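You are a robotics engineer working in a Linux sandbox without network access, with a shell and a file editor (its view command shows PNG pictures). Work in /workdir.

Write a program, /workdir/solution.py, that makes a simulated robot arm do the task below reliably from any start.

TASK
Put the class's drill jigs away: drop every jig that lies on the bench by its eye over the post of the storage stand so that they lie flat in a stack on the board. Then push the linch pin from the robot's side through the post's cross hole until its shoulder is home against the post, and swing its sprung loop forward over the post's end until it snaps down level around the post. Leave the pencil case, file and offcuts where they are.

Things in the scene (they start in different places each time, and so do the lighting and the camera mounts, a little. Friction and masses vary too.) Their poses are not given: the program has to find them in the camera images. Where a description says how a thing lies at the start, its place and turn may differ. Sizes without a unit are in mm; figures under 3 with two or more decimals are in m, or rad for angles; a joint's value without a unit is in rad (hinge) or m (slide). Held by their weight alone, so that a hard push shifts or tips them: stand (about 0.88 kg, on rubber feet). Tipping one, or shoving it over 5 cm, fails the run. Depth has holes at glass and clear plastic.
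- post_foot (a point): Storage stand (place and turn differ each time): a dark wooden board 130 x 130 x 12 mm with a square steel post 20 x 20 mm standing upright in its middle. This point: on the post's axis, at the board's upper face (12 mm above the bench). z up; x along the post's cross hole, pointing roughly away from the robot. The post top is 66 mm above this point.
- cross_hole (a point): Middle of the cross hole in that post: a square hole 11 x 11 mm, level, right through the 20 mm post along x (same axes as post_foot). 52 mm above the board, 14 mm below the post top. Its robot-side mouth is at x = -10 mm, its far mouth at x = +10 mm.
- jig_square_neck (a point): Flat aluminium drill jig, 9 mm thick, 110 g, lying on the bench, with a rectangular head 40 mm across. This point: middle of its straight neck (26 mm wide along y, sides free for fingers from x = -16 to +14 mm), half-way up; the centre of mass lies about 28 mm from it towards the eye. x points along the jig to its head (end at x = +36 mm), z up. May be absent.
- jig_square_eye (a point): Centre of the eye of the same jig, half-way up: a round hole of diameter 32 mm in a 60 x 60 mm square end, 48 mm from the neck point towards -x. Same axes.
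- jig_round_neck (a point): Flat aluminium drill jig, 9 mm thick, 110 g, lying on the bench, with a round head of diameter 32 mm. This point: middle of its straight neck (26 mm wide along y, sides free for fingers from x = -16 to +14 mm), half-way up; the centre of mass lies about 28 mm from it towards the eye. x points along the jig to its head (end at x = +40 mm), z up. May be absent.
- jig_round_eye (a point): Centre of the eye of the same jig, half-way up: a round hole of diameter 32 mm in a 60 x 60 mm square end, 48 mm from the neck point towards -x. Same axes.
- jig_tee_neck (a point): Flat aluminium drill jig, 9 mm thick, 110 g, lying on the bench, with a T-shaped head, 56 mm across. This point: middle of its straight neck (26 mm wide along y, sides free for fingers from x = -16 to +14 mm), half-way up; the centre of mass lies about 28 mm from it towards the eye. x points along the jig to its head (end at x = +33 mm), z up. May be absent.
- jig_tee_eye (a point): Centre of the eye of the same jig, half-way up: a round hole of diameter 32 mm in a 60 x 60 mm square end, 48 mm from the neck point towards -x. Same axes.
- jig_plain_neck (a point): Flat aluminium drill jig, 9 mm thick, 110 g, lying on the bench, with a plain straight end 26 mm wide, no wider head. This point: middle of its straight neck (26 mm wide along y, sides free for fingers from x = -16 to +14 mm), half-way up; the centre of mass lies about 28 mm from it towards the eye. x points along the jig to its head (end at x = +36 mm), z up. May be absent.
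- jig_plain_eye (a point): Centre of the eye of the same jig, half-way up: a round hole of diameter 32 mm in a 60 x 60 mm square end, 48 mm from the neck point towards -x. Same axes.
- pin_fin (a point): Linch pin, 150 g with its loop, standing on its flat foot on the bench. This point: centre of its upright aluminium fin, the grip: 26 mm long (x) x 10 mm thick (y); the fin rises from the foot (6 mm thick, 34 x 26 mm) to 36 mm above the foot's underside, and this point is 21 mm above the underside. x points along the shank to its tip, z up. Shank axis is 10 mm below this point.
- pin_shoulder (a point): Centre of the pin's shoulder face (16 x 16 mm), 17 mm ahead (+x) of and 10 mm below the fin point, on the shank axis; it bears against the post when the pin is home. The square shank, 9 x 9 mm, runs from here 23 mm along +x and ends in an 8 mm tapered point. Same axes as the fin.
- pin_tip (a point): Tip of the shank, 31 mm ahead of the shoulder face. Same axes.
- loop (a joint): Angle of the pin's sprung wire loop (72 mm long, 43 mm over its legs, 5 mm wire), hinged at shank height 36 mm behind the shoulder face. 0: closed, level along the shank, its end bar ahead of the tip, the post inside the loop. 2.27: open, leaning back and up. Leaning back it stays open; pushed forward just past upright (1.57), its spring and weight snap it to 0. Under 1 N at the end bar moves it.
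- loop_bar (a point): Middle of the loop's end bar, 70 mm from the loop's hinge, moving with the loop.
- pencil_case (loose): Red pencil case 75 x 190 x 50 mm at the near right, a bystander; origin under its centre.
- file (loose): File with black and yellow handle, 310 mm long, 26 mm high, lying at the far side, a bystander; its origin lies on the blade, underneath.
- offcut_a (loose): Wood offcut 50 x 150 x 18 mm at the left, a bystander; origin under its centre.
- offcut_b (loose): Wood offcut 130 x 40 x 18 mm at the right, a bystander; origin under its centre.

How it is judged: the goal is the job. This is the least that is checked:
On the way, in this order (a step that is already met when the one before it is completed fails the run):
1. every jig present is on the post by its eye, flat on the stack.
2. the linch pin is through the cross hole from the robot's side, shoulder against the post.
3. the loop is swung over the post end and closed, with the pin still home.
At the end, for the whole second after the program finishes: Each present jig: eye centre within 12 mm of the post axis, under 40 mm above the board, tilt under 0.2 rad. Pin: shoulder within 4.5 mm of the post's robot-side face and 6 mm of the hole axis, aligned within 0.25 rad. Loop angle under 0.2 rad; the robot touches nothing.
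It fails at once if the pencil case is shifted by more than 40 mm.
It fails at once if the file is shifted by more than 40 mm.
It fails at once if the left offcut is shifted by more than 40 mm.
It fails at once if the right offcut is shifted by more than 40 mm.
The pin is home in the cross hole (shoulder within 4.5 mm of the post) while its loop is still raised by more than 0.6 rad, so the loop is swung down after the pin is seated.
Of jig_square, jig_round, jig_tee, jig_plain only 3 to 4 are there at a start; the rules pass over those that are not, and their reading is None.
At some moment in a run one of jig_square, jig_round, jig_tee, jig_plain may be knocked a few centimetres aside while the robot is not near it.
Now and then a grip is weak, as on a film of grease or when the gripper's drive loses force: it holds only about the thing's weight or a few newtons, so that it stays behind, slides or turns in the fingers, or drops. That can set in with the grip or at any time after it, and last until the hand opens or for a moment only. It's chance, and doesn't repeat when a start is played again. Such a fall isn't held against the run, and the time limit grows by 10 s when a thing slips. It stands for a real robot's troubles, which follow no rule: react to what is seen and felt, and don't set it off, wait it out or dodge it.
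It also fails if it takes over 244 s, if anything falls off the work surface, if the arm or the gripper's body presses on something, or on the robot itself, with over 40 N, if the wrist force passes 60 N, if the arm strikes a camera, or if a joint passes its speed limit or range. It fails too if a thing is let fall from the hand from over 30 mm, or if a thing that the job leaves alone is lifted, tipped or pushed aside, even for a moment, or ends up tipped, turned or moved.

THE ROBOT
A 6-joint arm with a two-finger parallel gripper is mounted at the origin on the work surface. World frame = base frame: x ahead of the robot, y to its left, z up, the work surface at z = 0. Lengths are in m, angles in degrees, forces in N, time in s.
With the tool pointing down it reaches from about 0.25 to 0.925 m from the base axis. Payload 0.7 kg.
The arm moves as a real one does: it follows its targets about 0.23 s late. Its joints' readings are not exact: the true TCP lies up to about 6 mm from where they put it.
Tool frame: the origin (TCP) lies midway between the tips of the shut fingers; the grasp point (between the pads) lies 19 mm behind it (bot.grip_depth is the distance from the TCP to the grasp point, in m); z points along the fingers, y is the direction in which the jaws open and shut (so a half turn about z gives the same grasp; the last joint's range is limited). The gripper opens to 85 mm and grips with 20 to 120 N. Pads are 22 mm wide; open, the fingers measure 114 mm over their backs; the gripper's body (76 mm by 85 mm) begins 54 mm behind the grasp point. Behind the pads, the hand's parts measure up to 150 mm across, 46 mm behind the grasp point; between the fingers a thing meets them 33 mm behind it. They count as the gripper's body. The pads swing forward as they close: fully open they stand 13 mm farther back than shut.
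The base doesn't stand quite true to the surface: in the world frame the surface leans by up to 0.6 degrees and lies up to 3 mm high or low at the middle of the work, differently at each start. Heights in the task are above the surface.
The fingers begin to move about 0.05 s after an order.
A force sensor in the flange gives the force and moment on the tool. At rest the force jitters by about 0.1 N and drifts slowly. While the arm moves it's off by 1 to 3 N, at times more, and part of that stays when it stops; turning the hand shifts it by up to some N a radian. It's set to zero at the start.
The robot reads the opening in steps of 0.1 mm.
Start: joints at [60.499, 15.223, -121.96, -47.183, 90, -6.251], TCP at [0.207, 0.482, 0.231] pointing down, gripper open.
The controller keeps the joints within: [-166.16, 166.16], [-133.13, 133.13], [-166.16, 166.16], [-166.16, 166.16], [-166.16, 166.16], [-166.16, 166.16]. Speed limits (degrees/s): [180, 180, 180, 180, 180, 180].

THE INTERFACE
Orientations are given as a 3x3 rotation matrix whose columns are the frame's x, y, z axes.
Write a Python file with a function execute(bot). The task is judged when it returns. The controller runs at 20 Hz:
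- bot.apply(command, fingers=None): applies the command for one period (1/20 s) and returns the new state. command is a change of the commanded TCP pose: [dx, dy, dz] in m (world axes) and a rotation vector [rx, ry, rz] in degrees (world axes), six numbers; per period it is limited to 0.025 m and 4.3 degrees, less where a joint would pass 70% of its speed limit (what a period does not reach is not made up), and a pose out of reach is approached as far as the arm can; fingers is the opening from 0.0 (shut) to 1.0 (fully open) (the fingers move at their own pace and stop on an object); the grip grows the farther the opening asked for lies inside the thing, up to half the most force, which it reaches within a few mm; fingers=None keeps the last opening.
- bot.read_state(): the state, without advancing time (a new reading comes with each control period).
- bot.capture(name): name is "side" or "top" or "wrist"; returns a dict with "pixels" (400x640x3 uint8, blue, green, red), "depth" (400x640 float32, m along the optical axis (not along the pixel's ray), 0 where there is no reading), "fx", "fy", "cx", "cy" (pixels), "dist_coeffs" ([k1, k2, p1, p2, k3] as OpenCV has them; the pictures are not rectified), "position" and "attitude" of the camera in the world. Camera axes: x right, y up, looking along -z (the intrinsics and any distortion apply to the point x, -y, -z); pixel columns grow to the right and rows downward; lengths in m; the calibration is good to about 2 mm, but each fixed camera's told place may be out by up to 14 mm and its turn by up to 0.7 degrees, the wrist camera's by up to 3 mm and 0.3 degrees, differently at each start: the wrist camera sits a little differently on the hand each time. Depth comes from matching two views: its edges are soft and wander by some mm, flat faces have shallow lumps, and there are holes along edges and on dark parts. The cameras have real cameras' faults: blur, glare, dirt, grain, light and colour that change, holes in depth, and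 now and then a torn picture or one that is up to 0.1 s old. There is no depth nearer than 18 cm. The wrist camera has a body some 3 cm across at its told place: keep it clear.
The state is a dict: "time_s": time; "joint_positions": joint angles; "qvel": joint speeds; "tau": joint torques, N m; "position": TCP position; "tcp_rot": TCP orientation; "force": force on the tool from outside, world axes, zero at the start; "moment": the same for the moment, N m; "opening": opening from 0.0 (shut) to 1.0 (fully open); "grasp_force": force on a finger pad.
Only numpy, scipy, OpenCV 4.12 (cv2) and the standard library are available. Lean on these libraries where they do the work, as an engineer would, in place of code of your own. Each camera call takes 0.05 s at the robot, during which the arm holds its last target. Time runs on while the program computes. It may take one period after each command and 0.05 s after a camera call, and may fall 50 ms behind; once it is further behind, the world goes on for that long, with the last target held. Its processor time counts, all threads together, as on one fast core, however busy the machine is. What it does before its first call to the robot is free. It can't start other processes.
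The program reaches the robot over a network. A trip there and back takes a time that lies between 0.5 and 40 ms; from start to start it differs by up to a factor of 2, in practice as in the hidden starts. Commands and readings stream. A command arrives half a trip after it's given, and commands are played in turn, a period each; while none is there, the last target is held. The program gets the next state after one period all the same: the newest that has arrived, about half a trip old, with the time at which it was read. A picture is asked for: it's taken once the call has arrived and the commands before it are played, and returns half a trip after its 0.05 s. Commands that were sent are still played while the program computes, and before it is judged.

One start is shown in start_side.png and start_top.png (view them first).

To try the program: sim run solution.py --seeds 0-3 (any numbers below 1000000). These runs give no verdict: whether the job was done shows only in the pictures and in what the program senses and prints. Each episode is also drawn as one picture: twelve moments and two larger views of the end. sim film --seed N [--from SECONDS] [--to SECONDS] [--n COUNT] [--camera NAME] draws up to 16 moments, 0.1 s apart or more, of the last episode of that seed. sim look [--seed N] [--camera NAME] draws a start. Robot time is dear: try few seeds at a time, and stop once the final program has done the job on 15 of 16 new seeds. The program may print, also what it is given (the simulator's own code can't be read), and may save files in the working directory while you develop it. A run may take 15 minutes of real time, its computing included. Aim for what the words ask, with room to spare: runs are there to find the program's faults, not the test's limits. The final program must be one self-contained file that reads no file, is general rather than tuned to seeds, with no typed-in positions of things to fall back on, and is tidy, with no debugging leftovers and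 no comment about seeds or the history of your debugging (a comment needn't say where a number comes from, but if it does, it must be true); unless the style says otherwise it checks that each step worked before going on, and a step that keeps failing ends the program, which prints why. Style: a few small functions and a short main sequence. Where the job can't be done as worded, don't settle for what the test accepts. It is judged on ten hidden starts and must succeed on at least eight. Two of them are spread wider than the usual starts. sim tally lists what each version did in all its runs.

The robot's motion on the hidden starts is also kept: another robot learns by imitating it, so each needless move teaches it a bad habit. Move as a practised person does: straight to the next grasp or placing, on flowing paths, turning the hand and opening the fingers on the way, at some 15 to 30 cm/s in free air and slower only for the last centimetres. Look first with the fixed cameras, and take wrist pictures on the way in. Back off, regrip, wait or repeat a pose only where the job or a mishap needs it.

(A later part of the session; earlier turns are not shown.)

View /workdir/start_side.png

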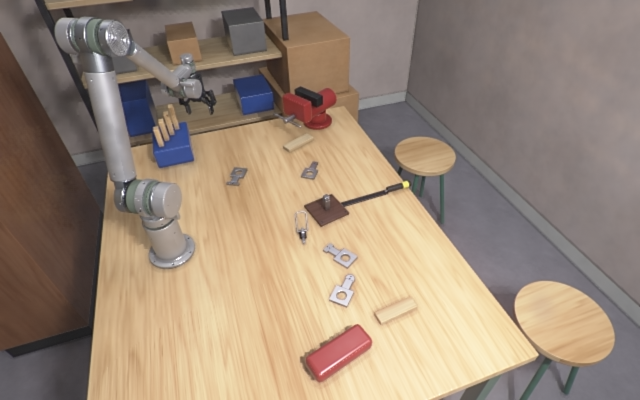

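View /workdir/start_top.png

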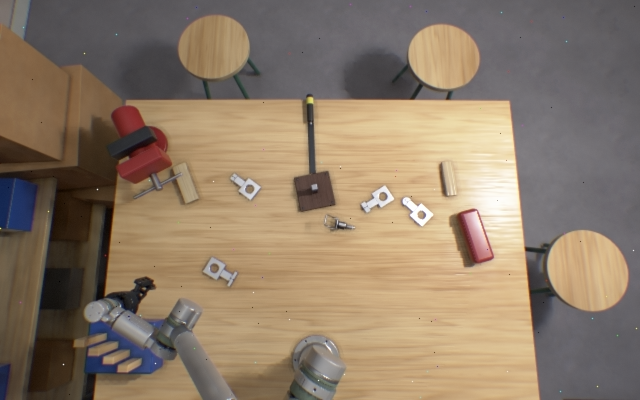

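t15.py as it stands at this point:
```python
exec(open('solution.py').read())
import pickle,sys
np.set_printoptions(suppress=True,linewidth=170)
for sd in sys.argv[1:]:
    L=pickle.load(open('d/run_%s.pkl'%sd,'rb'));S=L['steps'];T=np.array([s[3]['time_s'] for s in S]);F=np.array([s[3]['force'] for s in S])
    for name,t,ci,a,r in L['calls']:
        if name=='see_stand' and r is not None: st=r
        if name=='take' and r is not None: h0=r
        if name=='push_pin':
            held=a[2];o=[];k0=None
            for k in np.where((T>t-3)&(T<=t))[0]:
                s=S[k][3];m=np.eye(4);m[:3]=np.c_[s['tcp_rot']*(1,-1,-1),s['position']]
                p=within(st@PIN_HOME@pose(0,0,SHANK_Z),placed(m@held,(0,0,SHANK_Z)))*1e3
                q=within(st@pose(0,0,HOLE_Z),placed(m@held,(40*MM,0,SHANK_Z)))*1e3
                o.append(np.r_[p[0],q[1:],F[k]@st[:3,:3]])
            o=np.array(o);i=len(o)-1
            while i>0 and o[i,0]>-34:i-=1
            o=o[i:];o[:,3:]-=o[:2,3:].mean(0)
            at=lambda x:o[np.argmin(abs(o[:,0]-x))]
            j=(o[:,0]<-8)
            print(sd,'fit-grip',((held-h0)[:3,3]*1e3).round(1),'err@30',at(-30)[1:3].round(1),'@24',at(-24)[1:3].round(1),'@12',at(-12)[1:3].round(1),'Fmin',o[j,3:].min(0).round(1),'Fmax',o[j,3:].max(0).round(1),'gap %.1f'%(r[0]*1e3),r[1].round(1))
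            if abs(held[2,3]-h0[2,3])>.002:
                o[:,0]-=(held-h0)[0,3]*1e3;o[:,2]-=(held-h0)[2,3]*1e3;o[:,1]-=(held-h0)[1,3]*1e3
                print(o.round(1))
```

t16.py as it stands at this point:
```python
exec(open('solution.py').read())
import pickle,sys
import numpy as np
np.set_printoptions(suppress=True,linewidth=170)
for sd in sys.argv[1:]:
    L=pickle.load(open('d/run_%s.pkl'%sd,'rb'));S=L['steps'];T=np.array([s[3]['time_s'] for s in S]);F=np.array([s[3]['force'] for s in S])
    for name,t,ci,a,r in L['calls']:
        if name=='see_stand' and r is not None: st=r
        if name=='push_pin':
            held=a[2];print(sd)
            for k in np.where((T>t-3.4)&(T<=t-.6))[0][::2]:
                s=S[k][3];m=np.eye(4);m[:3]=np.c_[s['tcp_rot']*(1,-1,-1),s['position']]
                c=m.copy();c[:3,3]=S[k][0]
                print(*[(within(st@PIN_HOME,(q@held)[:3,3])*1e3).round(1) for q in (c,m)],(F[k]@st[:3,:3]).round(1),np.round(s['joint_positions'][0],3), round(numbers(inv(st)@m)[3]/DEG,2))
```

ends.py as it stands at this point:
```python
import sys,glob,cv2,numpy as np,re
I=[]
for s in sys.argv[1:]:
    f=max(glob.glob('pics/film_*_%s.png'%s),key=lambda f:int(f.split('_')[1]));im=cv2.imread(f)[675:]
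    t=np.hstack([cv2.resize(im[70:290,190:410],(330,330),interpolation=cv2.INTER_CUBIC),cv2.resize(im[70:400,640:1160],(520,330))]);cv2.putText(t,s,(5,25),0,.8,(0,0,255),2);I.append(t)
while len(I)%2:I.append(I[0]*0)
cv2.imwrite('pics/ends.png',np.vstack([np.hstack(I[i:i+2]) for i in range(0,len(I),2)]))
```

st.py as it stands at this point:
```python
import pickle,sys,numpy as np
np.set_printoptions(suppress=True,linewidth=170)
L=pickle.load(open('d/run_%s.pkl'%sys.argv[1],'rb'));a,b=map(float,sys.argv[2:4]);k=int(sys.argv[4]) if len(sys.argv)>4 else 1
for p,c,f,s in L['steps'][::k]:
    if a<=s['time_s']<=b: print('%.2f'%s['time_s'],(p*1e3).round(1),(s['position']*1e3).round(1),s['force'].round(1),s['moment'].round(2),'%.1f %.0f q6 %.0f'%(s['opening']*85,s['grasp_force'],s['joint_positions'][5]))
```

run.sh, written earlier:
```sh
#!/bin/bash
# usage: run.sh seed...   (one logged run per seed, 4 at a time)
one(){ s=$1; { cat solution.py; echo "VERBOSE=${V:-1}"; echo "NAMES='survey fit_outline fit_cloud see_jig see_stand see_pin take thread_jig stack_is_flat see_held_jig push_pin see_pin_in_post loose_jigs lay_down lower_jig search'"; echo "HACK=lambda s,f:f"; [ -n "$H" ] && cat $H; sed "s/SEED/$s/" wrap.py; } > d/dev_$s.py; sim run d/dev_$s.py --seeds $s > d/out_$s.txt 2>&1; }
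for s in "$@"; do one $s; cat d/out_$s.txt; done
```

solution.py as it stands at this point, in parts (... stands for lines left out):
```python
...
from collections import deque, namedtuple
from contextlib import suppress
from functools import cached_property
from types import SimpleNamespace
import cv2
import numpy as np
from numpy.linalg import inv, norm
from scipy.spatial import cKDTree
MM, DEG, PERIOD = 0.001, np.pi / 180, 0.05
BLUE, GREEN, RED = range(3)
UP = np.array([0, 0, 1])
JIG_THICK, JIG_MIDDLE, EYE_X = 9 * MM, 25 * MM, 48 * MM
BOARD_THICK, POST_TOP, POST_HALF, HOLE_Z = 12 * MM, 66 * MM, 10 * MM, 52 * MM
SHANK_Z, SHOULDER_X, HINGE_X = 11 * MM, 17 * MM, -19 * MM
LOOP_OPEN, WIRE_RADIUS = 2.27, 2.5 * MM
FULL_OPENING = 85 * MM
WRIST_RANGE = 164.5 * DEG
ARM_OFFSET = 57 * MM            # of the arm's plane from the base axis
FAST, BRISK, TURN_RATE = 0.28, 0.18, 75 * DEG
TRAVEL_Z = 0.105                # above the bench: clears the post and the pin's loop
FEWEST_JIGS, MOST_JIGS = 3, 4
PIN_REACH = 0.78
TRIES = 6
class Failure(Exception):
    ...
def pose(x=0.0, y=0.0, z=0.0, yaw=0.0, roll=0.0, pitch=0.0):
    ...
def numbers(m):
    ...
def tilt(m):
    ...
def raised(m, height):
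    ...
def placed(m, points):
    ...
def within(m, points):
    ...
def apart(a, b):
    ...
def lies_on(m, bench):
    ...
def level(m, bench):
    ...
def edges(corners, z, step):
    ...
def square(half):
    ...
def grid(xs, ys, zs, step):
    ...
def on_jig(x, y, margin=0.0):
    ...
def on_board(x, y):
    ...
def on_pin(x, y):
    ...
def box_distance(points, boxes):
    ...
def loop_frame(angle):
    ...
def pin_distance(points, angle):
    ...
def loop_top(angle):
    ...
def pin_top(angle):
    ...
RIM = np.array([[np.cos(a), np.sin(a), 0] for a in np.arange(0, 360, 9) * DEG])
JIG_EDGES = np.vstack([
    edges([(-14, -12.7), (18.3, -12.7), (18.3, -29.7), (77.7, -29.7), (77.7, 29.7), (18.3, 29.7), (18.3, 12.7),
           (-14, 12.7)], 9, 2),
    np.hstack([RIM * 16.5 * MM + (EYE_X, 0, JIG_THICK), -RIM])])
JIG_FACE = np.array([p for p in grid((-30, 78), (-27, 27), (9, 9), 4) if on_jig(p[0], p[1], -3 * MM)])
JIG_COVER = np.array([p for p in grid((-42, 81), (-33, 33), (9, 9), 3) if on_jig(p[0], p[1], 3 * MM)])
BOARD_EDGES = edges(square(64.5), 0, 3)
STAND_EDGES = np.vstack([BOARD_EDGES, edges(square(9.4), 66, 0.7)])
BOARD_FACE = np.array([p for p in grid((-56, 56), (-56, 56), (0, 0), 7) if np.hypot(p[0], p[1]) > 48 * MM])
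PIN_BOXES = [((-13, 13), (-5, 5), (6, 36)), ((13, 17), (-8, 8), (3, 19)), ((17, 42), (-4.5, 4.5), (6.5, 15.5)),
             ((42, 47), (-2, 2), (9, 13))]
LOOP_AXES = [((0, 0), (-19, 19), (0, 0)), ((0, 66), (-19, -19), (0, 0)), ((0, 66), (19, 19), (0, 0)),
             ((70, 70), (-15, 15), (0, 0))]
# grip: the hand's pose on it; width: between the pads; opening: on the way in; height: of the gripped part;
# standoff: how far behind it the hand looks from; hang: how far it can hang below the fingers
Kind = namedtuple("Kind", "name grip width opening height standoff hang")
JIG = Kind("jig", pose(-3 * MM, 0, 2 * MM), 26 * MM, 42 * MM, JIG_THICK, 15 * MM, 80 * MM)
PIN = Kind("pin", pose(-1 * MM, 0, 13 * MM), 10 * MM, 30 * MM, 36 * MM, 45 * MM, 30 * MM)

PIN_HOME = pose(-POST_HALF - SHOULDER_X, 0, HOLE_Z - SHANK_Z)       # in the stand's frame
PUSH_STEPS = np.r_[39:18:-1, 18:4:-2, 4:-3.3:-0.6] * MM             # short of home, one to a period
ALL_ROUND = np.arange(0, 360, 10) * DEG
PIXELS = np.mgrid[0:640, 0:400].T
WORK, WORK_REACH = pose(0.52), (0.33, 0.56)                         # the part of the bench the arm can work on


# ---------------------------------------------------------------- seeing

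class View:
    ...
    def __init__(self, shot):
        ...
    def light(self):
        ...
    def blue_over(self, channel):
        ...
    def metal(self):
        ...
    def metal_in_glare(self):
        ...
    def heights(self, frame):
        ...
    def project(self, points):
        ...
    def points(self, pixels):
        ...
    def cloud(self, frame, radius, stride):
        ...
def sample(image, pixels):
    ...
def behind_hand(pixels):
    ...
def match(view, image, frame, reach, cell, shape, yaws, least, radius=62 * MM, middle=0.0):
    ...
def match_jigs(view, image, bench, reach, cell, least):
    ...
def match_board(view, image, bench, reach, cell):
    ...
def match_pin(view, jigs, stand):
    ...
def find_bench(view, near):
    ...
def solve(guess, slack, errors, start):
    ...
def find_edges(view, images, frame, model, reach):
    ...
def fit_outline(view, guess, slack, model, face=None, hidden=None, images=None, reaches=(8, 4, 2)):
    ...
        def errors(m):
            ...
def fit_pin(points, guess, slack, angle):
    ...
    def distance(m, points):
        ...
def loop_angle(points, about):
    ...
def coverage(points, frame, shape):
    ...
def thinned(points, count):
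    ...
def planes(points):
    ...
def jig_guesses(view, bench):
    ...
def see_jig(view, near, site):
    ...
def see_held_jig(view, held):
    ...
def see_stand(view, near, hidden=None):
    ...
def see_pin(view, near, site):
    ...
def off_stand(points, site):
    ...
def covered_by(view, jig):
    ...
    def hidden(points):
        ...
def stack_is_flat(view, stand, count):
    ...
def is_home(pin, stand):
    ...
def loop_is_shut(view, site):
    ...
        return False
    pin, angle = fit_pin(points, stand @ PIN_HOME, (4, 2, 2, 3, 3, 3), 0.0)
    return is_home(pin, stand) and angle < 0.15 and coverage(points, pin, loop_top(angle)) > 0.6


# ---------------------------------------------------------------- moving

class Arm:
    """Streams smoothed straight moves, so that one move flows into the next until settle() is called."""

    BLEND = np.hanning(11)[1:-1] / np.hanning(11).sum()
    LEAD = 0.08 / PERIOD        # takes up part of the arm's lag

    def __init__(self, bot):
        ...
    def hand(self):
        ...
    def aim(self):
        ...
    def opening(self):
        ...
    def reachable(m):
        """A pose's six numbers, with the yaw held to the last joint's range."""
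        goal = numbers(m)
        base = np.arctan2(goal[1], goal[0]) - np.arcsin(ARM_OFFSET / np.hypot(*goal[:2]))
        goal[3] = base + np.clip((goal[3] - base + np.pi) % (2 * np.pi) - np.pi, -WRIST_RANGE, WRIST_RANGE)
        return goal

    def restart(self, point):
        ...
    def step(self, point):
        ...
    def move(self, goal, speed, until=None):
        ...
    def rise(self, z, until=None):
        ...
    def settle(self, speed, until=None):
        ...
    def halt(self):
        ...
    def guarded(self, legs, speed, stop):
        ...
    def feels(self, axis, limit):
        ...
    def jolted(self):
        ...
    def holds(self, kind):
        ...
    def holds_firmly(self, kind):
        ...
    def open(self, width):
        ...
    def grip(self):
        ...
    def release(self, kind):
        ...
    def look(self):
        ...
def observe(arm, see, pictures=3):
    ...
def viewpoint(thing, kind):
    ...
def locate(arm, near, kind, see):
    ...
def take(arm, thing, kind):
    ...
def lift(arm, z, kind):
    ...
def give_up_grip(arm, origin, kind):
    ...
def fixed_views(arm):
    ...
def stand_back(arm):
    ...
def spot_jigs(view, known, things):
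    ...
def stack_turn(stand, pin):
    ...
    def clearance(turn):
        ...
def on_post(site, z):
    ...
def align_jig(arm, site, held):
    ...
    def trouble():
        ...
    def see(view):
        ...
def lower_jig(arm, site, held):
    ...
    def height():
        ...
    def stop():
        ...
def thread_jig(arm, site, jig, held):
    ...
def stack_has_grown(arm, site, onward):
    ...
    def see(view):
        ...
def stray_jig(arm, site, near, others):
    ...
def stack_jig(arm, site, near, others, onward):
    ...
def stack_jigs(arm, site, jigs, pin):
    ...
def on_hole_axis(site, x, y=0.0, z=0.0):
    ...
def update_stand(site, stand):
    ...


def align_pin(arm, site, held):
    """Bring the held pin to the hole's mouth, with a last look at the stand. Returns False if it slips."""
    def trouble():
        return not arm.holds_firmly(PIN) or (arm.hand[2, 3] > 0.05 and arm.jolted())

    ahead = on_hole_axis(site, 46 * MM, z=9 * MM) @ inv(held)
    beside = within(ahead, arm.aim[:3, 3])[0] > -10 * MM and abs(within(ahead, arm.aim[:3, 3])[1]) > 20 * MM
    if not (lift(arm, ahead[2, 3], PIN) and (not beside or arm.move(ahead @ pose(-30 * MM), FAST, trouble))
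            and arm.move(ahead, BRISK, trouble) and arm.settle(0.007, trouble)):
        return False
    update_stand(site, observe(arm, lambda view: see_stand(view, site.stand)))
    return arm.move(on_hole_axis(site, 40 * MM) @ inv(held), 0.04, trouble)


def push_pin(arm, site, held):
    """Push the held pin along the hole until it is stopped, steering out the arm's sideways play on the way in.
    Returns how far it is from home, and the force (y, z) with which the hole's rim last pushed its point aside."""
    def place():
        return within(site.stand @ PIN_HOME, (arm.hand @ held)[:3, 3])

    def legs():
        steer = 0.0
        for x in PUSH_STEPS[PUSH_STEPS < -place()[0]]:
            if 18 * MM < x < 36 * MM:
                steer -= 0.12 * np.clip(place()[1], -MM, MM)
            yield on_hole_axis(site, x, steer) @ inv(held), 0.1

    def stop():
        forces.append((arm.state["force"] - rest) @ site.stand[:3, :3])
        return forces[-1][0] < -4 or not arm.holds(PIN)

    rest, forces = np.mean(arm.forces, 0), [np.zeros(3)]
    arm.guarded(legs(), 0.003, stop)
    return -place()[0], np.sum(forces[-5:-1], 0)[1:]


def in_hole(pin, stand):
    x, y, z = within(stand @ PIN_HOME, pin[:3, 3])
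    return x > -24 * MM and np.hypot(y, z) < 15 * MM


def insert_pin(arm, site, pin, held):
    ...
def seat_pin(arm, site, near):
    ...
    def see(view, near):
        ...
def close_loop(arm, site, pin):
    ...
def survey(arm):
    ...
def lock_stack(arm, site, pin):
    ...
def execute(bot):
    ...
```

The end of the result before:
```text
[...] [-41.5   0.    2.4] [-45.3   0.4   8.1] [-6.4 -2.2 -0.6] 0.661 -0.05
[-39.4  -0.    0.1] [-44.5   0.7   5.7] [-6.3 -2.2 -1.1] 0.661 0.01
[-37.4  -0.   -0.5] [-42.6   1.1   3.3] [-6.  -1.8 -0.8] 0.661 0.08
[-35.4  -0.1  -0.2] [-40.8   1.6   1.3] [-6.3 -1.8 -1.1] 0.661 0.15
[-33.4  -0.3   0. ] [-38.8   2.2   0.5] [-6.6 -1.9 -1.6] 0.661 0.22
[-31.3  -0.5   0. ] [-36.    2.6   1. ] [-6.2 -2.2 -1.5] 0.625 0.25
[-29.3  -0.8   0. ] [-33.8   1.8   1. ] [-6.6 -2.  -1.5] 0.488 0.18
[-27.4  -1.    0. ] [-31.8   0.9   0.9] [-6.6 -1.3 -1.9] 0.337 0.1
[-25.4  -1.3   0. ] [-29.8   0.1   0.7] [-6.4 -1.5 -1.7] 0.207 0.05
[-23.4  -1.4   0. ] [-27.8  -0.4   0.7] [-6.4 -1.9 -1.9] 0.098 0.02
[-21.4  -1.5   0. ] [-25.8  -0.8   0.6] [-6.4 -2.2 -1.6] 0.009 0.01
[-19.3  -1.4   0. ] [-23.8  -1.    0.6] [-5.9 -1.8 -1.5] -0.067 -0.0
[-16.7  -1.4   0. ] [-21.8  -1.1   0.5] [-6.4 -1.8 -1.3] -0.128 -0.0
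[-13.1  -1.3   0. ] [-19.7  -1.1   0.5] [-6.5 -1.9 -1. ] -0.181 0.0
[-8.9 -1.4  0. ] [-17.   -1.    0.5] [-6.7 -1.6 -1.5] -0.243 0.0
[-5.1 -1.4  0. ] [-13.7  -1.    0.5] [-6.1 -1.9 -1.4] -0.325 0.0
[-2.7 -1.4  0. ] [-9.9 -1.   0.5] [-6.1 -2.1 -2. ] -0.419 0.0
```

```bash
cd /workdir && python3 - <<'E'
exec(open('ed.py').read())
cut('def push_pin(', 'def in_hole(', '''def push_pin(arm, site, held):
    """Push the held pin along the hole until it is stopped.
    Returns how far it is from home, and the force (y, z) with which the hole's rim last pushed its point aside."""
    def gap():
        return -within(site.stand @ PIN_HOME, (arm.hand @ held)[:3, 3])[0]

    def stop():
        forces.append((arm.state["force"] - rest) @ site.stand[:3, :3])
        return forces[-1][0] < -4 or not arm.holds(PIN)

    rest, forces = np.mean(arm.forces, 0), [np.zeros(3)]
    legs = ((19 * MM, 0.022), (4 * MM, 0.04), (-3 * MM, 0.012))
    arm.guarded([(on_hole_axis(site, x) @ inv(held), speed) for x, speed in legs if x < gap()], 0.003, stop)
    return gap(), np.sum(forces[-5:-1], 0)[1:]


''')
cut('PUSH_STEPS =','ALL_ROUND =','')
rep('''    ahead = on_hole_axis(site, 46 * MM, z=9 * MM) @ inv(held)
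''','''    # The base joint sticks when it reverses, so come in from the side that keeps it turning the way the push will.
    side = np.sign(base_angle(site.stand @ PIN_HOME) - numbers(site.stand)[3])
    ahead = on_hole_axis(site, 46 * MM, side * 4 * MM, 9 * MM) @ inv(held)
''')
rep('''        goal = numbers(m)
        base = np.arctan2(goal[1], goal[0]) - np.arcsin(ARM_OFFSET / np.hypot(*goal[:2]))
''','''        goal, base = numbers(m), base_angle(m)
''')
rep('''class Arm:''','''def base_angle(m):
    """The base joint's angle with the hand at a pose."""
    return np.arctan2(m[1, 3], m[0, 3]) - np.arcsin(ARM_OFFSET / norm(m[:2, 3]))


class Arm:''')
save()
E
V=0 ./run.sh 113 108 105 | grep -v "c[0-9]* \(see_\|take\|lower\|thread\|stack_is\|is_home\)"; python3 t15.py 113 108 105; python3 t16.py 113; python3 ends.py 113 108 105 101 110
```

View /workdir/pics/ends.png

```text
seed 113: ran (43.15 s, 0.57 s of it while the program computed)
  peaks (forces smoothed over 0.04 s; joint_speed as a share of its limit): {'wrist_N': 12.31, 'joint_speed': 0.53}
  printed:
      0.42 c2 survey ([572.0, 84.0, 12.0, 5.0, -0.0, 0.0], ([644.3, -287.4, 0.0, -100.0, -0.0, 0.0], [372.1, 364.8, 0.0, 130.0, -0.0, 0.0], [547.5, 331.4, 0.0, 160.0, -0.0, 0.0]), [421.4, 241.7, 0.0, 50.0, -0.0, 0.0]) 392ms
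    The grip on the jig gave way at lift-off: gripping again.
    The grip on the jig gave way at lift-off: gripping again.
     37.27 c14 push_pin (0.00, .) 52ms
     37.83 c14 insert_pin [533.7, 75.5, 51.7, 5.4, -0.2, 0.7] 189ms
     41.80 c16 loop_is_shut True 131ms
    Done: 3 jigs stacked, pin home, loop shut.
seed 113 drawn, picture: /workdir/pics/film_55_113.png
1 run
seed 108: ran (42.33 s, 0.62 s of it while the program computed)
  peaks (forces smoothed over 0.04 s; joint_speed as a share of its limit): {'wrist_N': 6.34, 'joint_speed': 0.54}
  printed:
      0.46 c2 survey ([688.0, -124.0, 12.0, 20.0, -0.0, 0.0], ([468.3, -240.6, 0.0, 100.0, -0.0, 0.0], [488.6, 255.5, 0.0, -110.0, -0.0, 0.0], [583.9, 387.2, 0.0, -50.0, -0.0, 0.0]), [526.4, 64.7, 0.0, 50.0, -0.0, 0.0]) 478ms
     36.48 c14 push_pin (0.00, .) 49ms
     37.03 c14 insert_pin [658.7, -120.9, 49.4, 18.4, 0.4, 0.1] 185ms
     40.97 c16 loop_is_shut True 112ms
    Done: 3 jigs stacked, pin home, loop shut.
seed 108 drawn, picture: /workdir/pics/film_56_108.png
1 run
seed 105: ran (58.64 s, 0.28 s of it while the program computed)
  peaks (forces smoothed over 0.04 s; joint_speed as a share of its limit): {'wrist_N': 12.94, 'joint_speed': 0.35}
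  printed:
      0.30 c2 survey ([592.0, 32.0, 12.0, 5.0, -0.0, 0.0], ([488.5, 298.3, 0.0, 120.0, -0.0, 0.0], [507.9, 451.2, 0.0, -50.0, -0.0, 0.0], [477.7, -252.5, 0.0, 150.0, -0.0, 0.0], [497.7, -359.5, 0.0, -150.0, -0.0, 0.0]), [446.3, 201.4, 0.0, 140.0, -0.0, 0.0]) 268ms
    The grip on the jig gave way at lift-off: gripping again.
    The grip on the jig gave way at lift-off: gripping again.
     52.82 c18 push_pin (0.00, .) 49ms
     53.37 c18 insert_pin [553.1, 7.8, 51.3, 7.8, 0.0, 0.9] 190ms
     57.28 c20 loop_is_shut True 91ms
    Done: 4 jigs stacked, pin home, loop shut.
seed 105 drawn, picture: /workdir/pics/film_57_105.png
1 run
113 fit-grip [0. 0. 0.] err@30 [0.  0.9] @24 [0.2 0.6] @12 [0.2 0.6] Fmin [-0.6 -0.2 -0.3] Fmax [0.3 0.6 0.4] gap 0.0 [-1.1  0.6]
108 fit-grip [0. 0. 0.] err@30 [-0.   0.9] @24 [0.2 0.7] @12 [0.2 0.6] Fmin [-0.7 -0.6 -0.9] Fmax [0.2 0.1 0. ] gap 1.0 [-1.7 -0.1]
105 fit-grip [0. 0. 0.] err@30 [-0.   0.9] @24 [0.2 0.6] @12 [0.2 0.6] Fmin [-0.4 -0.5 -0.6] Fmax [0.5 0.4 0. ] gap 0.0 [-1.5 -0.2]
113
[-64.6  49.2   8.7] [-78.3  90.    8. ] [ 0.2 -0.9 -0.8] 12.355 25.29
[-58.8  32.8   8.8] [-72.3  73.7   8.4] [ 0.9 -0.6 -1.4] 10.312 20.76
[-53.   16.3   8.8] [-66.3  57.3   8.9] [ 0.4 -0.6 -1.6] 8.298 16.22
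[-47.9   1.9   8.9] [-60.2  41.    9.6] [ 0.7 -0.9 -1.4] 6.319 11.69
[-45.3  -5.3   8.9] [-54.2  24.9  10.5] [ 1.3 -2.2 -2.4] 4.421 7.29
[-45.1  -5.4   8.9] [-49.1  11.3  11.4] [ 1.9 -2.2 -0.8] 2.844 3.64
[-45.7  -3.7   8.9] [-46.3   2.6  11.4] [ 0.8 -2.5 -0.9] 1.851 1.34
[-45.8  -3.4   8.9] [-45.6  -1.   10.7] [ 0.9 -2.1 -1.2] 1.429 0.38
[-45.8  -3.4   8.9] [-45.6  -2.   10.1] [ 0.9 -2.1 -1.6] 1.314 0.11
[-45.6  -3.3   8.5] [-45.7  -2.5   9.6] [ 1.1 -2.5 -1.5] 1.252 -0.01
[-44.5  -2.7   6.9] [-45.6  -2.7   9.4] [ 0.9 -2.1 -1.7] 1.228 -0.04
[-42.5  -1.5   3.9] [-45.4  -2.8   8.7] [ 0.8 -1.9 -1.3] 1.225 -0.08
[-40.4  -0.4   1. ] [-44.9  -2.9   6.8] [ 0.7 -2.6 -1.2] 1.225 -0.14
[-38.3   0.1  -0.3] [-43.2  -3.    4.5] [ 1.2 -2.6 -1.5] 1.226 -0.23
[-36.2   0.1  -0.4] [-41.1  -3.    2.1] [ 0.9 -2.2 -1.4] 1.236 -0.31
[-34.1   0.   -0. ] [-38.9  -2.2   0.7] [ 0.5 -2.5 -1.6] 1.354 -0.26
[-32.  -0.   0.] [-36.1  -1.2   0.8] [ 0.6 -2.5 -1.4] 1.483 -0.16
[-29.9  -0.    0. ] [-33.8  -0.6   1.1] [ 0.9 -2.6 -1.3] 1.577 -0.09
[-27.8  -0.    0. ] [-32.   -0.2   0.9] [ 0.9 -2.5 -1.3] 1.641 -0.04
[-25.7  -0.    0. ] [-30.    0.    0.8] [ 0.6 -2.1 -1.3] 1.682 -0.02
[-23.6  -0.    0. ] [-28.    0.2   0.7] [ 0.3 -2.6 -1. ] 1.709 -0.01
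[-21.5  -0.    0. ] [-26.    0.2   0.6] [ 0.5 -2.6 -1.7] 1.729 -0.0
[-19.2  -0.    0. ] [-24.    0.2   0.6] [ 0.3 -2.6 -1.4] 1.746 0.0
[-16.2  -0.    0. ] [-21.9   0.2   0.5] [ 0.4 -2.4 -1.5] 1.761 0.0
[-12.4  -0.    0. ] [-19.5   0.2   0.5] [ 0.5 -2.7 -1.3] 1.779 0.0
[-8.5 -0.   0. ] [-16.5   0.2   0.5] [ 0.6 -2.4 -1.2] 1.798 0.0
[-5.1 -0.   0. ] [-13.    0.2   0.5] [ 0.6 -2.  -1.6] 1.822 0.0
[-2.7 -0.   0. ] [-9.4  0.2  0.5] [ 0.6 -2.5 -1.6] 1.846 0.0
```

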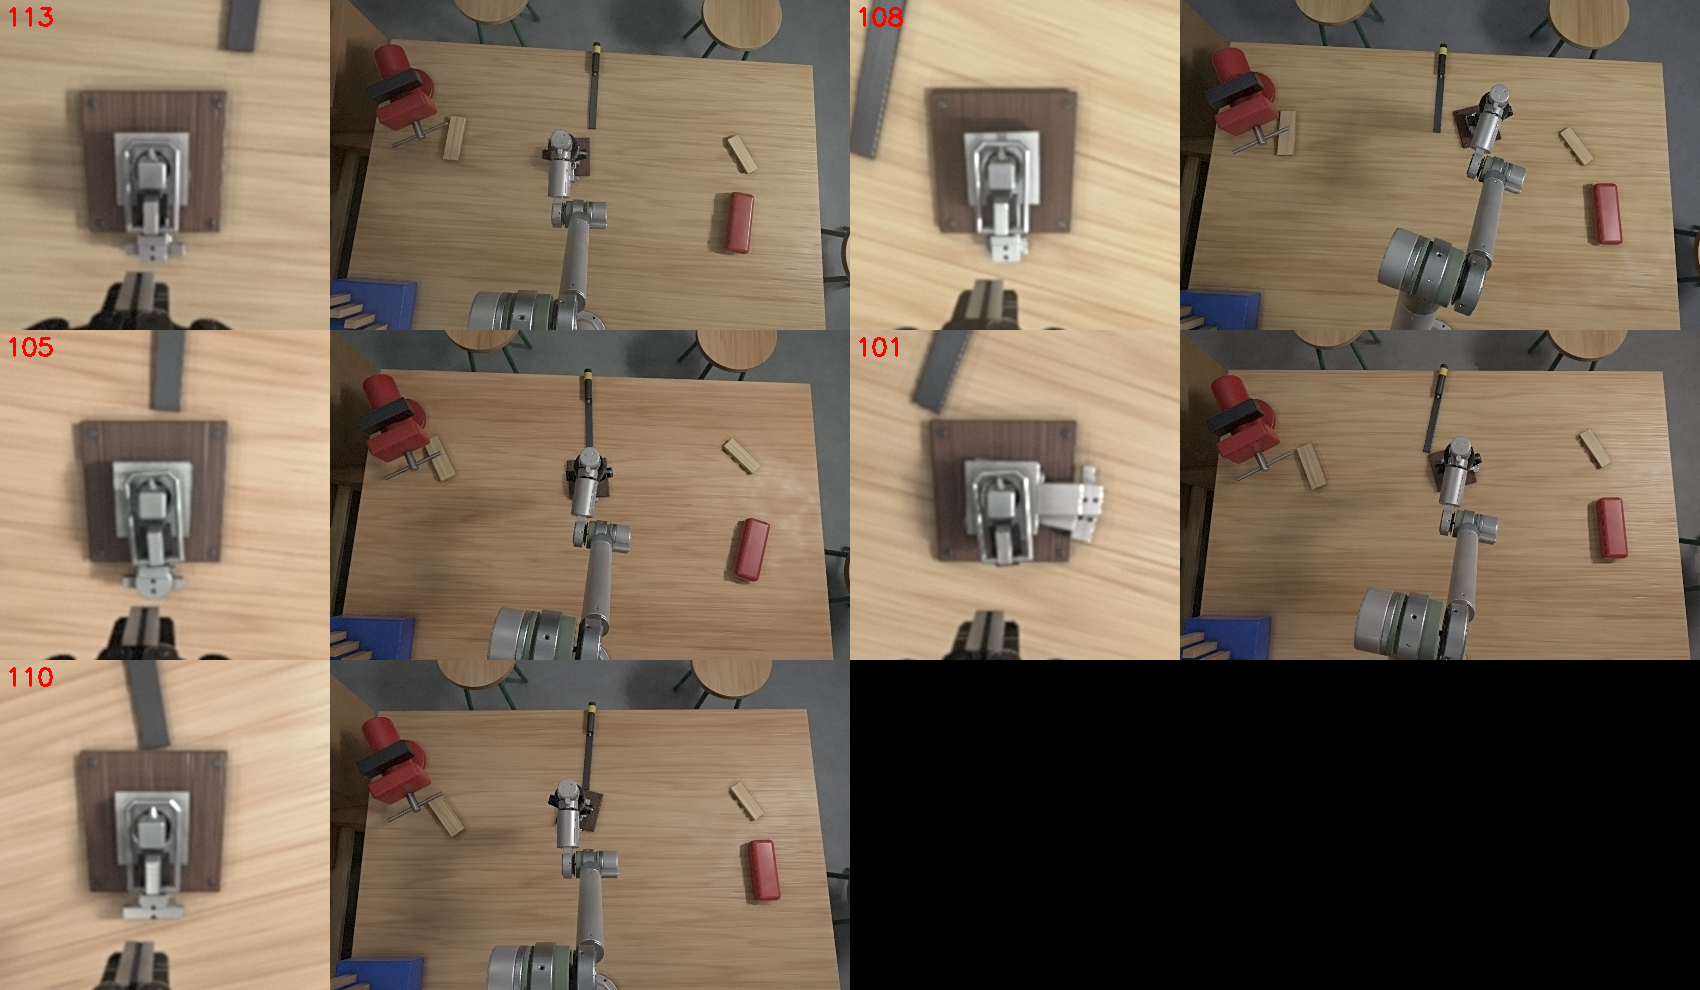

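```bash
cd /workdir && for s in 113 105 101; do grep -B1 "gave way" d/out_$s.txt; for t in $(grep -B1 "gave way" d/out_$s.txt | grep take | awk '{print $1}'); do python3 st.py $s $(python3 -c "print($t-.2,$t+1.6)") | awk '{print $1, $(NF-3), $(NF-2)}' | tr '\n' '|'; echo; done; done
```

```text
      3.39 c3 take [3.0, 0.0, -3.0, 0.0, -0.0, 0.0] 31ms
    The grip on the jig gave way at lift-off: gripping again.
--
     23.81 c9 take [3.3, 1.4, -2.9, 0.0, -0.0, 0.0] 35ms
    The grip on the jig gave way at lift-off: gripping again.
3.19 42.0 0|3.24 37.3 0|3.29 30.1 0|3.34 23.6 62|3.39 23.6 61|3.44 23.6 61|3.49 23.6 61|3.54 23.6 61|3.59 25.5 10|3.64 25.8 4|3.69 25.8 4|3.74 30.4 0|3.79 37.7 0|3.84 41.9 0|3.89 42.0 0|3.94 37.3 0|3.99 30.1 0|4.04 23.3 59|4.09 23.1 59|4.14 23.1 59|4.19 23.1 60|4.24 23.1 60|4.29 23.1 60|4.34 23.1 59|4.39 23.1 59|4.44 23.1 59|4.49 23.1 59|4.54 23.1 59|4.59 23.1 59|4.64 23.1 59|4.69 23.1 59|4.74 23.1 59|4.79 23.1 59|4.84 23.1 59|4.89 23.1 59|4.94 23.1 59|
23.66 37.3 0|23.71 30.1 0|23.76 23.6 63|23.81 23.6 61|23.86 23.6 61|23.91 23.6 61|23.96 23.6 61|24.01 24.8 29|24.06 25.6 6|24.11 25.8 4|24.16 25.8 3|24.21 30.4 0|24.26 37.7 0|24.31 41.9 0|24.36 42.0 0|24.41 37.3 0|24.46 30.1 0|24.51 23.1 53|24.56 22.7 59|24.61 22.7 59|24.66 22.7 59|24.71 22.7 59|24.76 22.7 59|24.81 22.7 59|24.86 22.7 59|24.91 22.6 59|24.96 22.6 59|25.01 22.6 59|25.06 22.6 59|25.11 22.6 59|25.16 22.6 59|25.21 22.6 59|25.26 22.6 59|25.31 22.6 59|25.36 22.6 59|25.41 22.6 59|
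      3.97 c3 take [3.0, 0.0, -3.3, 0.0, -0.0, 0.0] 35ms
    The grip on the jig gave way at lift-off: gripping again.
--
     15.18 c7 take [2.9, -1.0, -3.3, 0.0, -0.0, 0.0] 35ms
    The grip on the jig gave way at lift-off: gripping again.
3.82 37.3 0|3.87 30.1 0|3.92 23.6 62|3.97 23.6 61|4.02 23.6 61|4.07 23.6 61|4.12 23.6 61|4.17 25.5 10|4.22 25.6 7|4.27 25.6 7|4.32 30.3 0|4.37 37.7 0|4.42 41.9 0|4.47 42.0 0|4.52 37.3 0|4.57 30.1 0|4.62 23.5 62|4.67 23.5 61|4.72 23.5 61|4.77 23.5 60|4.82 23.5 60|4.87 23.5 60|4.92 23.5 60|4.97 23.5 60|5.02 23.5 60|5.07 23.5 60|5.12 23.5 60|5.17 23.5 60|5.22 23.5 60|5.27 23.5 60|5.32 23.5 60|5.37 23.5 60|5.42 23.5 60|5.47 23.5 60|5.52 23.5 60|5.57 23.5 60|
14.98 42.0 0|15.03 37.3 0|15.08 30.1 0|15.13 23.6 62|15.18 23.6 61|15.23 23.6 61|15.28 23.6 61|15.33 23.6 61|15.38 24.7 31|15.43 25.0 24|15.48 25.1 22|15.53 25.1 21|15.58 29.7 0|15.63 37.1 0|15.68 41.8 0|15.73 42.0 0|15.78 37.3 0|15.83 30.1 0|15.88 23.3 59|15.93 23.3 59|15.98 23.3 59|16.03 23.3 59|16.08 23.3 59|16.13 23.3 59|16.18 23.3 59|16.23 23.1 59|16.28 23.1 59|16.33 23.1 59|16.38 23.1 59|16.43 23.1 59|16.48 23.1 59|16.53 23.1 59|16.58 23.1 59|16.63 23.1 59|16.68 23.1 59|16.73 23.1 59|
      3.63 c3 take [3.3, 0.0, -3.2, 0.0, -0.0, 0.0] 34ms
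    The grip on the jig gave way at lift-off: gripping again.
--
     16.47 c6 take [3.8, 1.4, -3.3, 0.0, -0.0, 0.0] 38ms
    The grip on the jig gave way at lift-off: gripping again.
3.43 42.0 0|3.48 37.3 0|3.53 30.1 0|3.58 23.4 61|3.63 23.4 59|3.68 23.4 59|3.73 23.4 59|3.78 23.4 59|3.83 25.2 16|3.88 25.6 5|3.93 25.8 3|3.98 30.4 0|4.03 37.7 0|4.08 41.9 0|4.13 42.0 0|4.18 37.3 0|4.23 30.1 0|4.28 23.1 52|4.33 22.6 59|4.38 22.6 59|4.43 22.6 59|4.48 22.6 60|4.53 22.6 60|4.58 22.6 60|4.63 22.6 59|4.68 22.5 59|4.73 22.5 59|4.78 22.5 59|4.83 22.5 59|4.88 22.5 59|4.93 22.5 59|4.98 22.5 59|5.03 22.5 59|5.08 22.5 59|5.13 22.5 59|5.18 22.5 59|
16.32 37.3 0|16.37 30.1 0|16.42 23.4 61|16.47 23.4 59|16.52 23.4 59|16.57 23.4 59|16.62 23.4 59|16.67 25.1 19|16.72 25.4 13|16.77 25.4 12|16.82 30.1 0|16.87 37.3 0|16.92 41.8 0|16.97 42.0 0|17.02 37.3 0|17.07 30.1 0|17.12 23.3 59|17.17 23.1 59|17.22 23.1 59|17.27 23.1 59|17.32 23.1 59|17.37 23.1 59|17.42 23.1 59|17.47 23.1 59|17.52 23.1 59|17.57 23.1 59|17.62 23.1 59|17.67 23.1 59|17.72 23.1 59|17.77 23.1 59|17.82 23.1 59|17.87 23.1 59|17.92 23.1 59|17.97 23.1 59|18.02 23.1 59|18.07 23.1 59|
```

```bash
cd /workdir && cat > h2.py <<'E'
_take=take
def take(arm,thing,kind):
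    h=_take(arm,thing,kind)
    return h@pose(0,-2*MM,-1.5*MM) if h is not None and kind is PIN else h
E
H=h2.py V=0 ./run.sh 112 | grep -v "c[0-9]* \(see_\|take\|lower\|thread\|stack_is\|is_home\)"; python3 t15.py 112 | grep fit-grip; grep see_stand d/out_112.txt | tail -5
```

```text
seed 112: ran (53.86 s, 0.45 s of it while the program computed)
  peaks (forces smoothed over 0.04 s; joint_speed as a share of its limit): {'wrist_N': 7.34, 'joint_speed': 0.47}
  printed:
      0.36 c2 survey ([512.0, 112.0, 12.0, -20.0, -0.0, 0.0], ([364.5, -232.6, 0.0, 20.0, -0.0, 0.0], [507.2, 336.1, 0.0, -140.0, -0.0, 0.0], [576.3, -271.4, 0.0, -100.0, -0.0, 0.0], [603.0, 280.0, 0.0, 0.0, -0.0, 0.0]), [426.6, -70.7, 0.0, -130.0, -0.0, 0.0]) 334ms
     44.22 c17 push_pin (0.02, .) 33ms
    The pin caught at the hole.
     47.92 c18 push_pin (-0.00, .) 52ms
     48.48 c18 insert_pin [488.2, 100.2, 46.5, -18.2, -0.4, 0.3] 336ms
     52.50 c20 loop_is_shut True 103ms
    Done: 4 jigs stacked, pin home, loop shut.
seed 112 drawn, picture: /workdir/pics/film_58_112.png
1 run
112 fit-grip [0. 0. 0.] err@30 [0.4 1. ] @24 [0.1 0.5] @12 [-0.5 -0.6] Fmin [-8.5 -3.2 -1. ] Fmax [0.2 0.4 1.3] gap 21.5 [-8.8  0. ]
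112 fit-grip [ 0.  2. -0.] err@30 [0.4 0.9] @24 [0.3 0.6] @12 [0.3 0.4] Fmin [-0.3 -0.7 -1.7] Fmax [0.7 0.3 0.1] gap -1.2 [-0.1 -8.9]
     34.03 c14 see_stand [510.6, 92.1, 5.5, -17.9, -0.4, 0.2] 50ms
     42.62 c17 see_stand [511.2, 92.3, 5.3, -17.9, -0.4, 0.3] 65ms
     45.27 c18 see_stand [512.5, 91.9, 5.5, -18.2, -0.4, 0.3] 49ms
     49.29 c19 see_stand [512.5, 91.8, 5.8, -18.4, -0.4, 0.2] 69ms
     52.44 c20 see_stand [512.3, 91.6, 5.9, -18.4, -0.4, 0.3] 48ms
```

```bash
cd /workdir && cat t13.py; python3 t13.py 2>&1 | tail -40
```

```text
__name__='x';exec(open('t10.py').read())
import time
for k,d in enumerate(D):
    class A:
        class bot: capture=lambda n:d[n]
    t=time.time();s,j,p=survey(A);print(k,len(j),(numbers(p)[[0,1,3]]*[1e3,1e3,57.3]).round(),'%.2f'%(time.time()-t),end=' | ')
0 3 [448. 117. 110.] 0.46 | 1 4 [439.  48. -20.] 0.27 | 2 3 [ 435. -120.   60.] 0.28 | 3 4 [475. 168. 160.] 0.19 | 4 4 [ 447. -108.   60.] 0.22 | 5 3 [455. 145. -10.] 0.31 | 6 3 [470.  66. 140.] 0.30 | 7 3 [439.  49.  90.] 0.28 | 8 3 [ 454. -101.  -50.] 0.28 | 9 3 [ 430. -170.   90.] 0.26 | 10 4 [484. -91. 150.] 0.19 | 11 3 [492. 108. -60.] 0.33 | 12 4 [446. 201. 140.] 0.30 | 13 3 [444.  18.  40.] 0.41 | 14 3 [ 412. -238.  -90.] 0.38 | 15 3 [526.  65.  50.] 0.27 | 16 3 [ 502. -130.  -90.] 0.29 | 17 3 [ 442. -123.   20.] 0.28 | 18 4 [ 427.  -71. -130.] 0.22 | 19 4 [535. 138. 110.] 0.23 | 20 3 [421. 242.  50.] 0.29 | 21 3 [403. 182. 150.] 0.27 | 22 3 [457.  71.  50.] 0.24 | 23 4 [441.  42.  60.] 0.18 | 24 3 [ 538. -175.  -90.] 0.24 | 25 4 [ 499. -151.  -90.] 0.18 | 26 3 [450. -12. -60.] 0.29 | 27 3 [ 396. -146.   80.] 0.29 | 28 4 [ 494.   74. -100.] 0.22 | 29 3 [444.  46.  80.] 0.29 | 30 4 [484. -47. -50.] 0.29 | 31 4 [471. 114.  40.] 0.38 | 32 4 [454. -68. -30.] 0.19 | 33 3 [ 499.  138. -110.] 0.26 |
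```

```bash
cd /workdir && cat > h3.py <<'E'
_take=take
def take(arm,thing,kind):
    global WRIST_RANGE
    keep=WRIST_RANGE
    if kind is PIN:
        WRIST_RANGE=abs((numbers(thing)[3]-base_angle(thing)+np.pi)%(2*np.pi)-np.pi)-15.5*DEG
        arm.move(viewpoint(thing,kind),FAST); arm.settle(0.03)
    h=_take(arm,thing,kind)
    return h
E
H=h3.py V=0 ./run.sh 101 | grep -v "c[0-9]* \(see_jig\|see_held\|lower\|thread\|stack_is\|is_home\)"; python3 t15.py 101 | grep fit-grip; t=$(grep take d/out_101.txt | tail -1 | awk '{print $1}'); python3 st.py 101 $(python3 -c "print($t-1.2,$t+.7)") 2
```

```text
seed 101: ran (46.82 s, 0.5 s of it while the program computed)
  peaks (forces smoothed over 0.04 s; joint_speed as a share of its limit): {'wrist_N': 6.43, 'joint_speed': 0.54}
  printed:
      0.45 c2 survey ([596.0, -32.0, 12.0, 15.0, -0.0, 0.0], ([399.0, -400.0, 0.0, 0.0, -0.0, 0.0], [539.5, -300.6, 0.0, 160.0, -0.0, 0.0], [345.7, 283.5, 0.0, 150.0, -0.0, 0.0]), [470.3, 66.4, 0.0, 140.0, -0.0, 0.0]) 443ms
      3.71 c3 take [3.3, 0.0, -3.2, 0.0, -0.0, 0.0] 36ms
      6.83 c4 see_stand [596.6, -32.2, 7.8, 16.6, -0.3, 0.0] 48ms
     15.74 c6 take [3.8, 1.5, -3.3, 0.0, -0.0, 0.0] 32ms
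     21.30 c7 see_stand [596.7, -32.0, 7.4, 16.5, -0.3, 0.0] 49ms
     27.12 c9 take [2.4, 1.3, -3.2, 0.0, -0.0, 0.0] 32ms
     29.88 c10 see_stand [596.7, -31.9, 7.6, 16.4, -0.3, 0.0] 52ms
     33.29 c13 see_pin [464.8, 70.1, -5.1, 139.5, -0.4, -0.0] 82ms
     35.79 c13 take [0.1, 1.3, -13.6, 0.0, -0.0, 0.0] 49ms
     38.40 c14 see_stand [597.1, -29.3, 7.1, 16.7, -0.2, 0.2] 54ms
     41.00 c14 push_pin (-0.00, .) 47ms
     41.55 c14 insert_pin [572.3, -36.6, 48.2, 16.7, -0.2, 0.2] 188ms
     42.36 c15 see_stand [597.5, -29.4, 7.4, 16.7, -0.2, 0.2] 38ms
     42.41 c15 see_pin [572.4, -41.2, 45.5, 20.1, -0.2, -5.9] 58ms
     45.42 c16 see_stand [597.5, -29.5, 7.8, 16.6, -0.3, 0.2] 43ms
     45.47 c16 loop_is_shut True 94ms
    Done: 3 jigs stacked, pin home, loop shut.
seed 101 drawn, picture: /workdir/pics/film_59_101.png
1 run
101 fit-grip [0. 0. 0.] err@30 [0.  0.8] @24 [0.2 0.6] @12 [0.2 0.6] Fmin [-0.6 -0.1 -0.4] Fmax [0.3 0.5 0.4] gap -0.9 [-2.4 -0.7]
34.64 [465.4  71.7  42.9] [473.7  66.4  66.1] [-2.6 -2.4  0.1] [ 0.07 -0.03  0.14] 30.0 0 q6 -122
34.74 [466.2  70.8  36.6] [469.4  70.1  56.4] [-3.3 -2.5  0.6] [ 0.11 -0.    0.13] 30.0 0 q6 -122
34.84 [466.4  70.7  29.8] [467.9  71.4  48.6] [-3.1 -2.9 -0.2] [ 0.06 -0.05  0.17] 30.0 0 q6 -122
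34.94 [466.4  70.6  23. ] [467.6  71.4  41.2] [-2.7 -2.4  0.6] [ 0.08 -0.04  0.15] 30.0 0 q6 -122
35.04 [466.4  70.6  16.1] [467.2  71.2  33.6] [-2.5 -2.7  0.4] [ 0.07 -0.03  0.14] 30.0 0 q6 -122
35.14 [466.4  70.5  10.1] [466.6  71.2  26. ] [-2.7 -3.1  0.5] [ 0.08 -0.03  0.14] 30.0 0 q6 -122
35.24 [466.4  70.5   7.1] [465.8  71.1  18.8] [-2.8 -3.3  0.5] [ 0.07 -0.05  0.15] 30.0 0 q6 -122
35.34 [466.4  70.5   7.1] [464.9  71.   12.7] [-2.6 -3.2  0. ] [ 0.07 -0.05  0.15] 30.0 0 q6 -122
35.44 [466.4  70.5   7.8] [464.3  71.    9.1] [-2.6 -3.  -0.1] [ 0.07 -0.04  0.13] 30.0 0 q6 -122
35.54 [466.4  70.5   7.9] [464.3  71.    8. ] [-2.9 -3.1  0.1] [ 0.08 -0.03  0.15] 30.0 0 q6 -122
35.64 [466.4  70.5   7.9] [465.4  71.    8.3] [-2.5 -2.6  1.1] [0.06 0.18 0.18] 18.0 2 q6 -122
35.74 [466.4  70.5   7.9] [466.1  70.9   8.5] [-3.5 -3.3 -0.5] [0.03 0.04 0.16] 8.6 61 q6 -122
35.84 [466.4  70.5   8.3] [466.2  71.    8.5] [-2.8 -2.8 -1.7] [ 0.09 -0.03  0.15] 8.6 61 q6 -122
35.94 [466.4  70.5  13.3] [466.4  71.    8.6] [-3.  -2.8 -1.5] [ 0.06 -0.04  0.16] 8.6 61 q6 -122
36.04 [466.4  70.5  26.1] [466.2  71.    8.5] [-1.9 -2.6 -0.6] [ 0.05 -0.15  0.17] 8.6 61 q6 -122
36.14 [466.4  70.5  43.5] [465.3  70.9  11.8] [-2.3 -3.3 -3.1] [ 0.07 -0.03  0.16] 8.6 61 q6 -122
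36.24 [466.5  70.3  59.9] [466.6  71.   23.2] [-2.2 -2.5 -2.8] [ 0.03 -0.05  0.13] 8.6 61 q6 -122
36.34 [467.8  67.5  70.8] [467.3  71.   38.2] [-3.2 -3.7 -2.3] [ 0.05 -0.05  0.14] 8.6 61 q6 -122
36.44 [471.3  60.4  73.9] [467.1  71.   52.9] [-2.8 -3.4 -1.7] [ 0.03 -0.05  0.16] 8.6 61 q6 -122
```

```bash
cd /workdir && python3 - <<'E'
import re,ast
s=open('solution.py').read();ast.parse(s)
names=set(re.findall(r'def (\w+)',s))|set(re.findall(r'\b[A-Z][A-Z_]{2,}\b',s))
print([n for n in names if len(re.findall(r'\b'+n+r'\b',s))<2],max(map(len,s.split('\n'))),s.count('\n'))
E
sim run solution.py --seeds 200-203
```

```text
['TCP', 'TM_CCOEFF_NORMED', 'execute', 'BORDER_REPLICATE', 'INTER_LINEAR'] 118 1055
seed 200: stopped at 61.83 s: the force at the wrist passed 60 N (61.83 s, 0.12 s of it while the program computed)
  peaks (forces smoothed over 0.04 s; joint_speed as a share of its limit): {'wrist_N': 61.36, 'joint_speed': 0.59}
  printed:
    The pin is badly held: laying it down.
    The pin caught at the hole.
    The pin caught at the hole.
    The pin caught at the hole.
    The pin is badly held: laying it down.
seed 201: ran (40.3 s, 0.33 s of it while the program computed)
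  peaks (forces smoothed over 0.04 s; joint_speed as a share of its limit): {'wrist_N': 9.55, 'joint_speed': 0.5}
  printed:
    Done: 3 jigs stacked, pin home, loop shut.
seed 202: ran (36.73 s, 0.25 s of it while the program computed)
  peaks (forces smoothed over 0.04 s; joint_speed as a share of its limit): {'wrist_N': 5.13, 'joint_speed': 0.33}
  printed:
    Done: 3 jigs stacked, pin home, loop shut.
seed 203: ran (71.53 s, 0.11 s of it while the program computed)
  peaks (forces smoothed over 0.04 s; joint_speed as a share of its limit): {'wrist_N': 21.09, 'joint_speed': 0.49}
  printed:
    The jig caught on the post.
    The jig is badly held: laying it down.
    The grip on the jig gave way at lift-off: gripping again.
    The grip on the jig gave way at lift-off: gripping again.
    Done: 4 jigs stacked, pin home, loop shut.
seed 200 drawn, picture: /workdir/pics/film_63_200.png
seed 201 drawn, picture: /workdir/pics/film_63_201.png
seed 202 drawn, picture: /workdir/pics/film_63_202.png
seed 203 drawn, picture: /workdir/pics/film_63_203.png
4 run
```

View /workdir/pics/film_63_200.png

```bash
cd /workdir && sim film --seed 200 --from 32 --to 62 --n 16 --camera side
```

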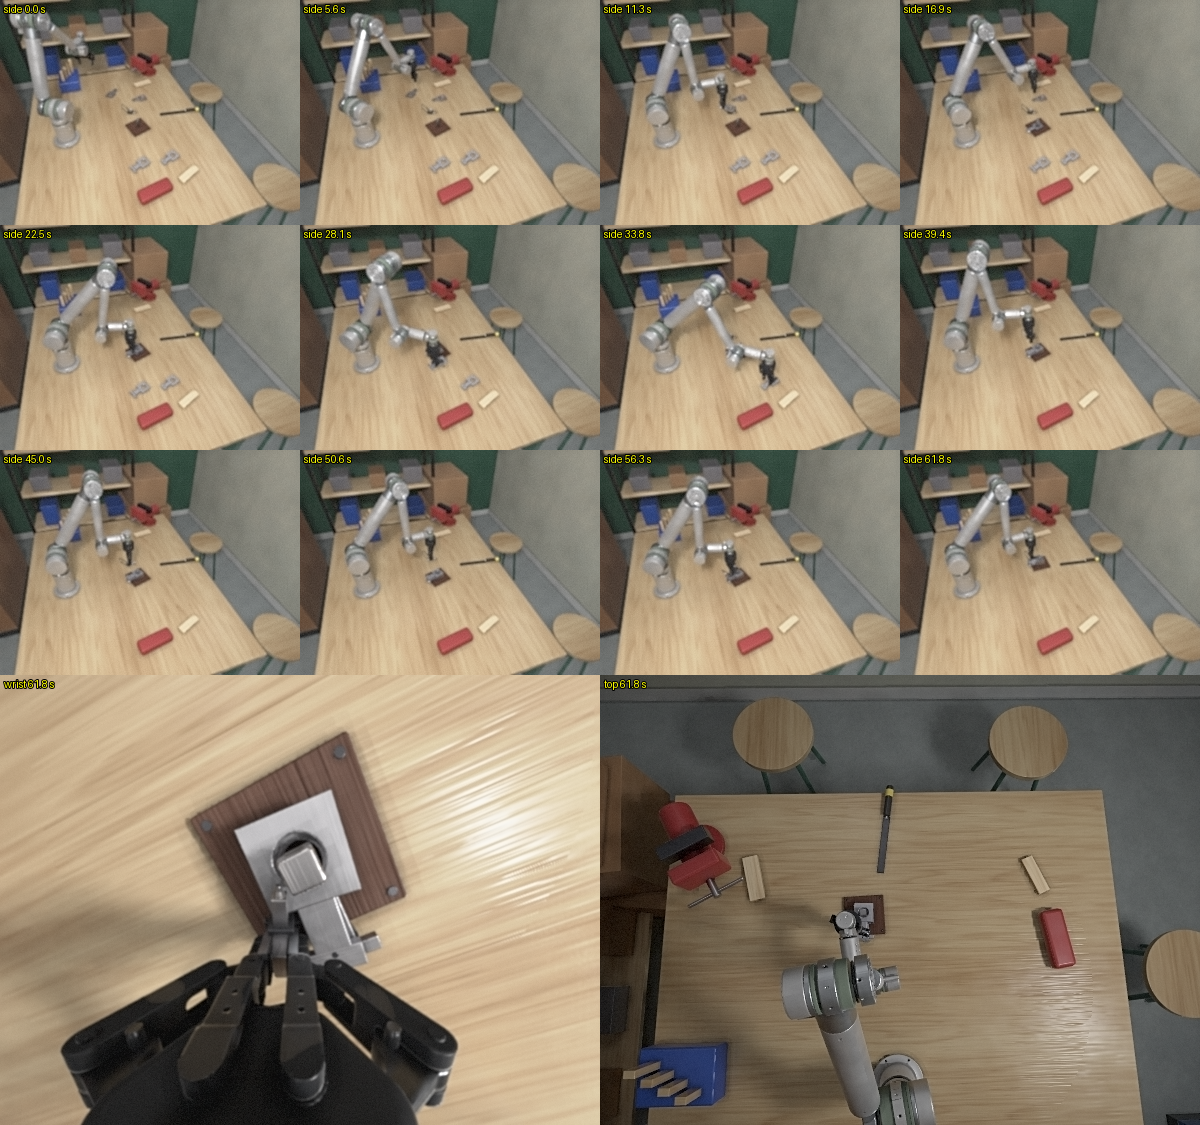

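```text
picture: /workdir/pics/part_5_200.png
```

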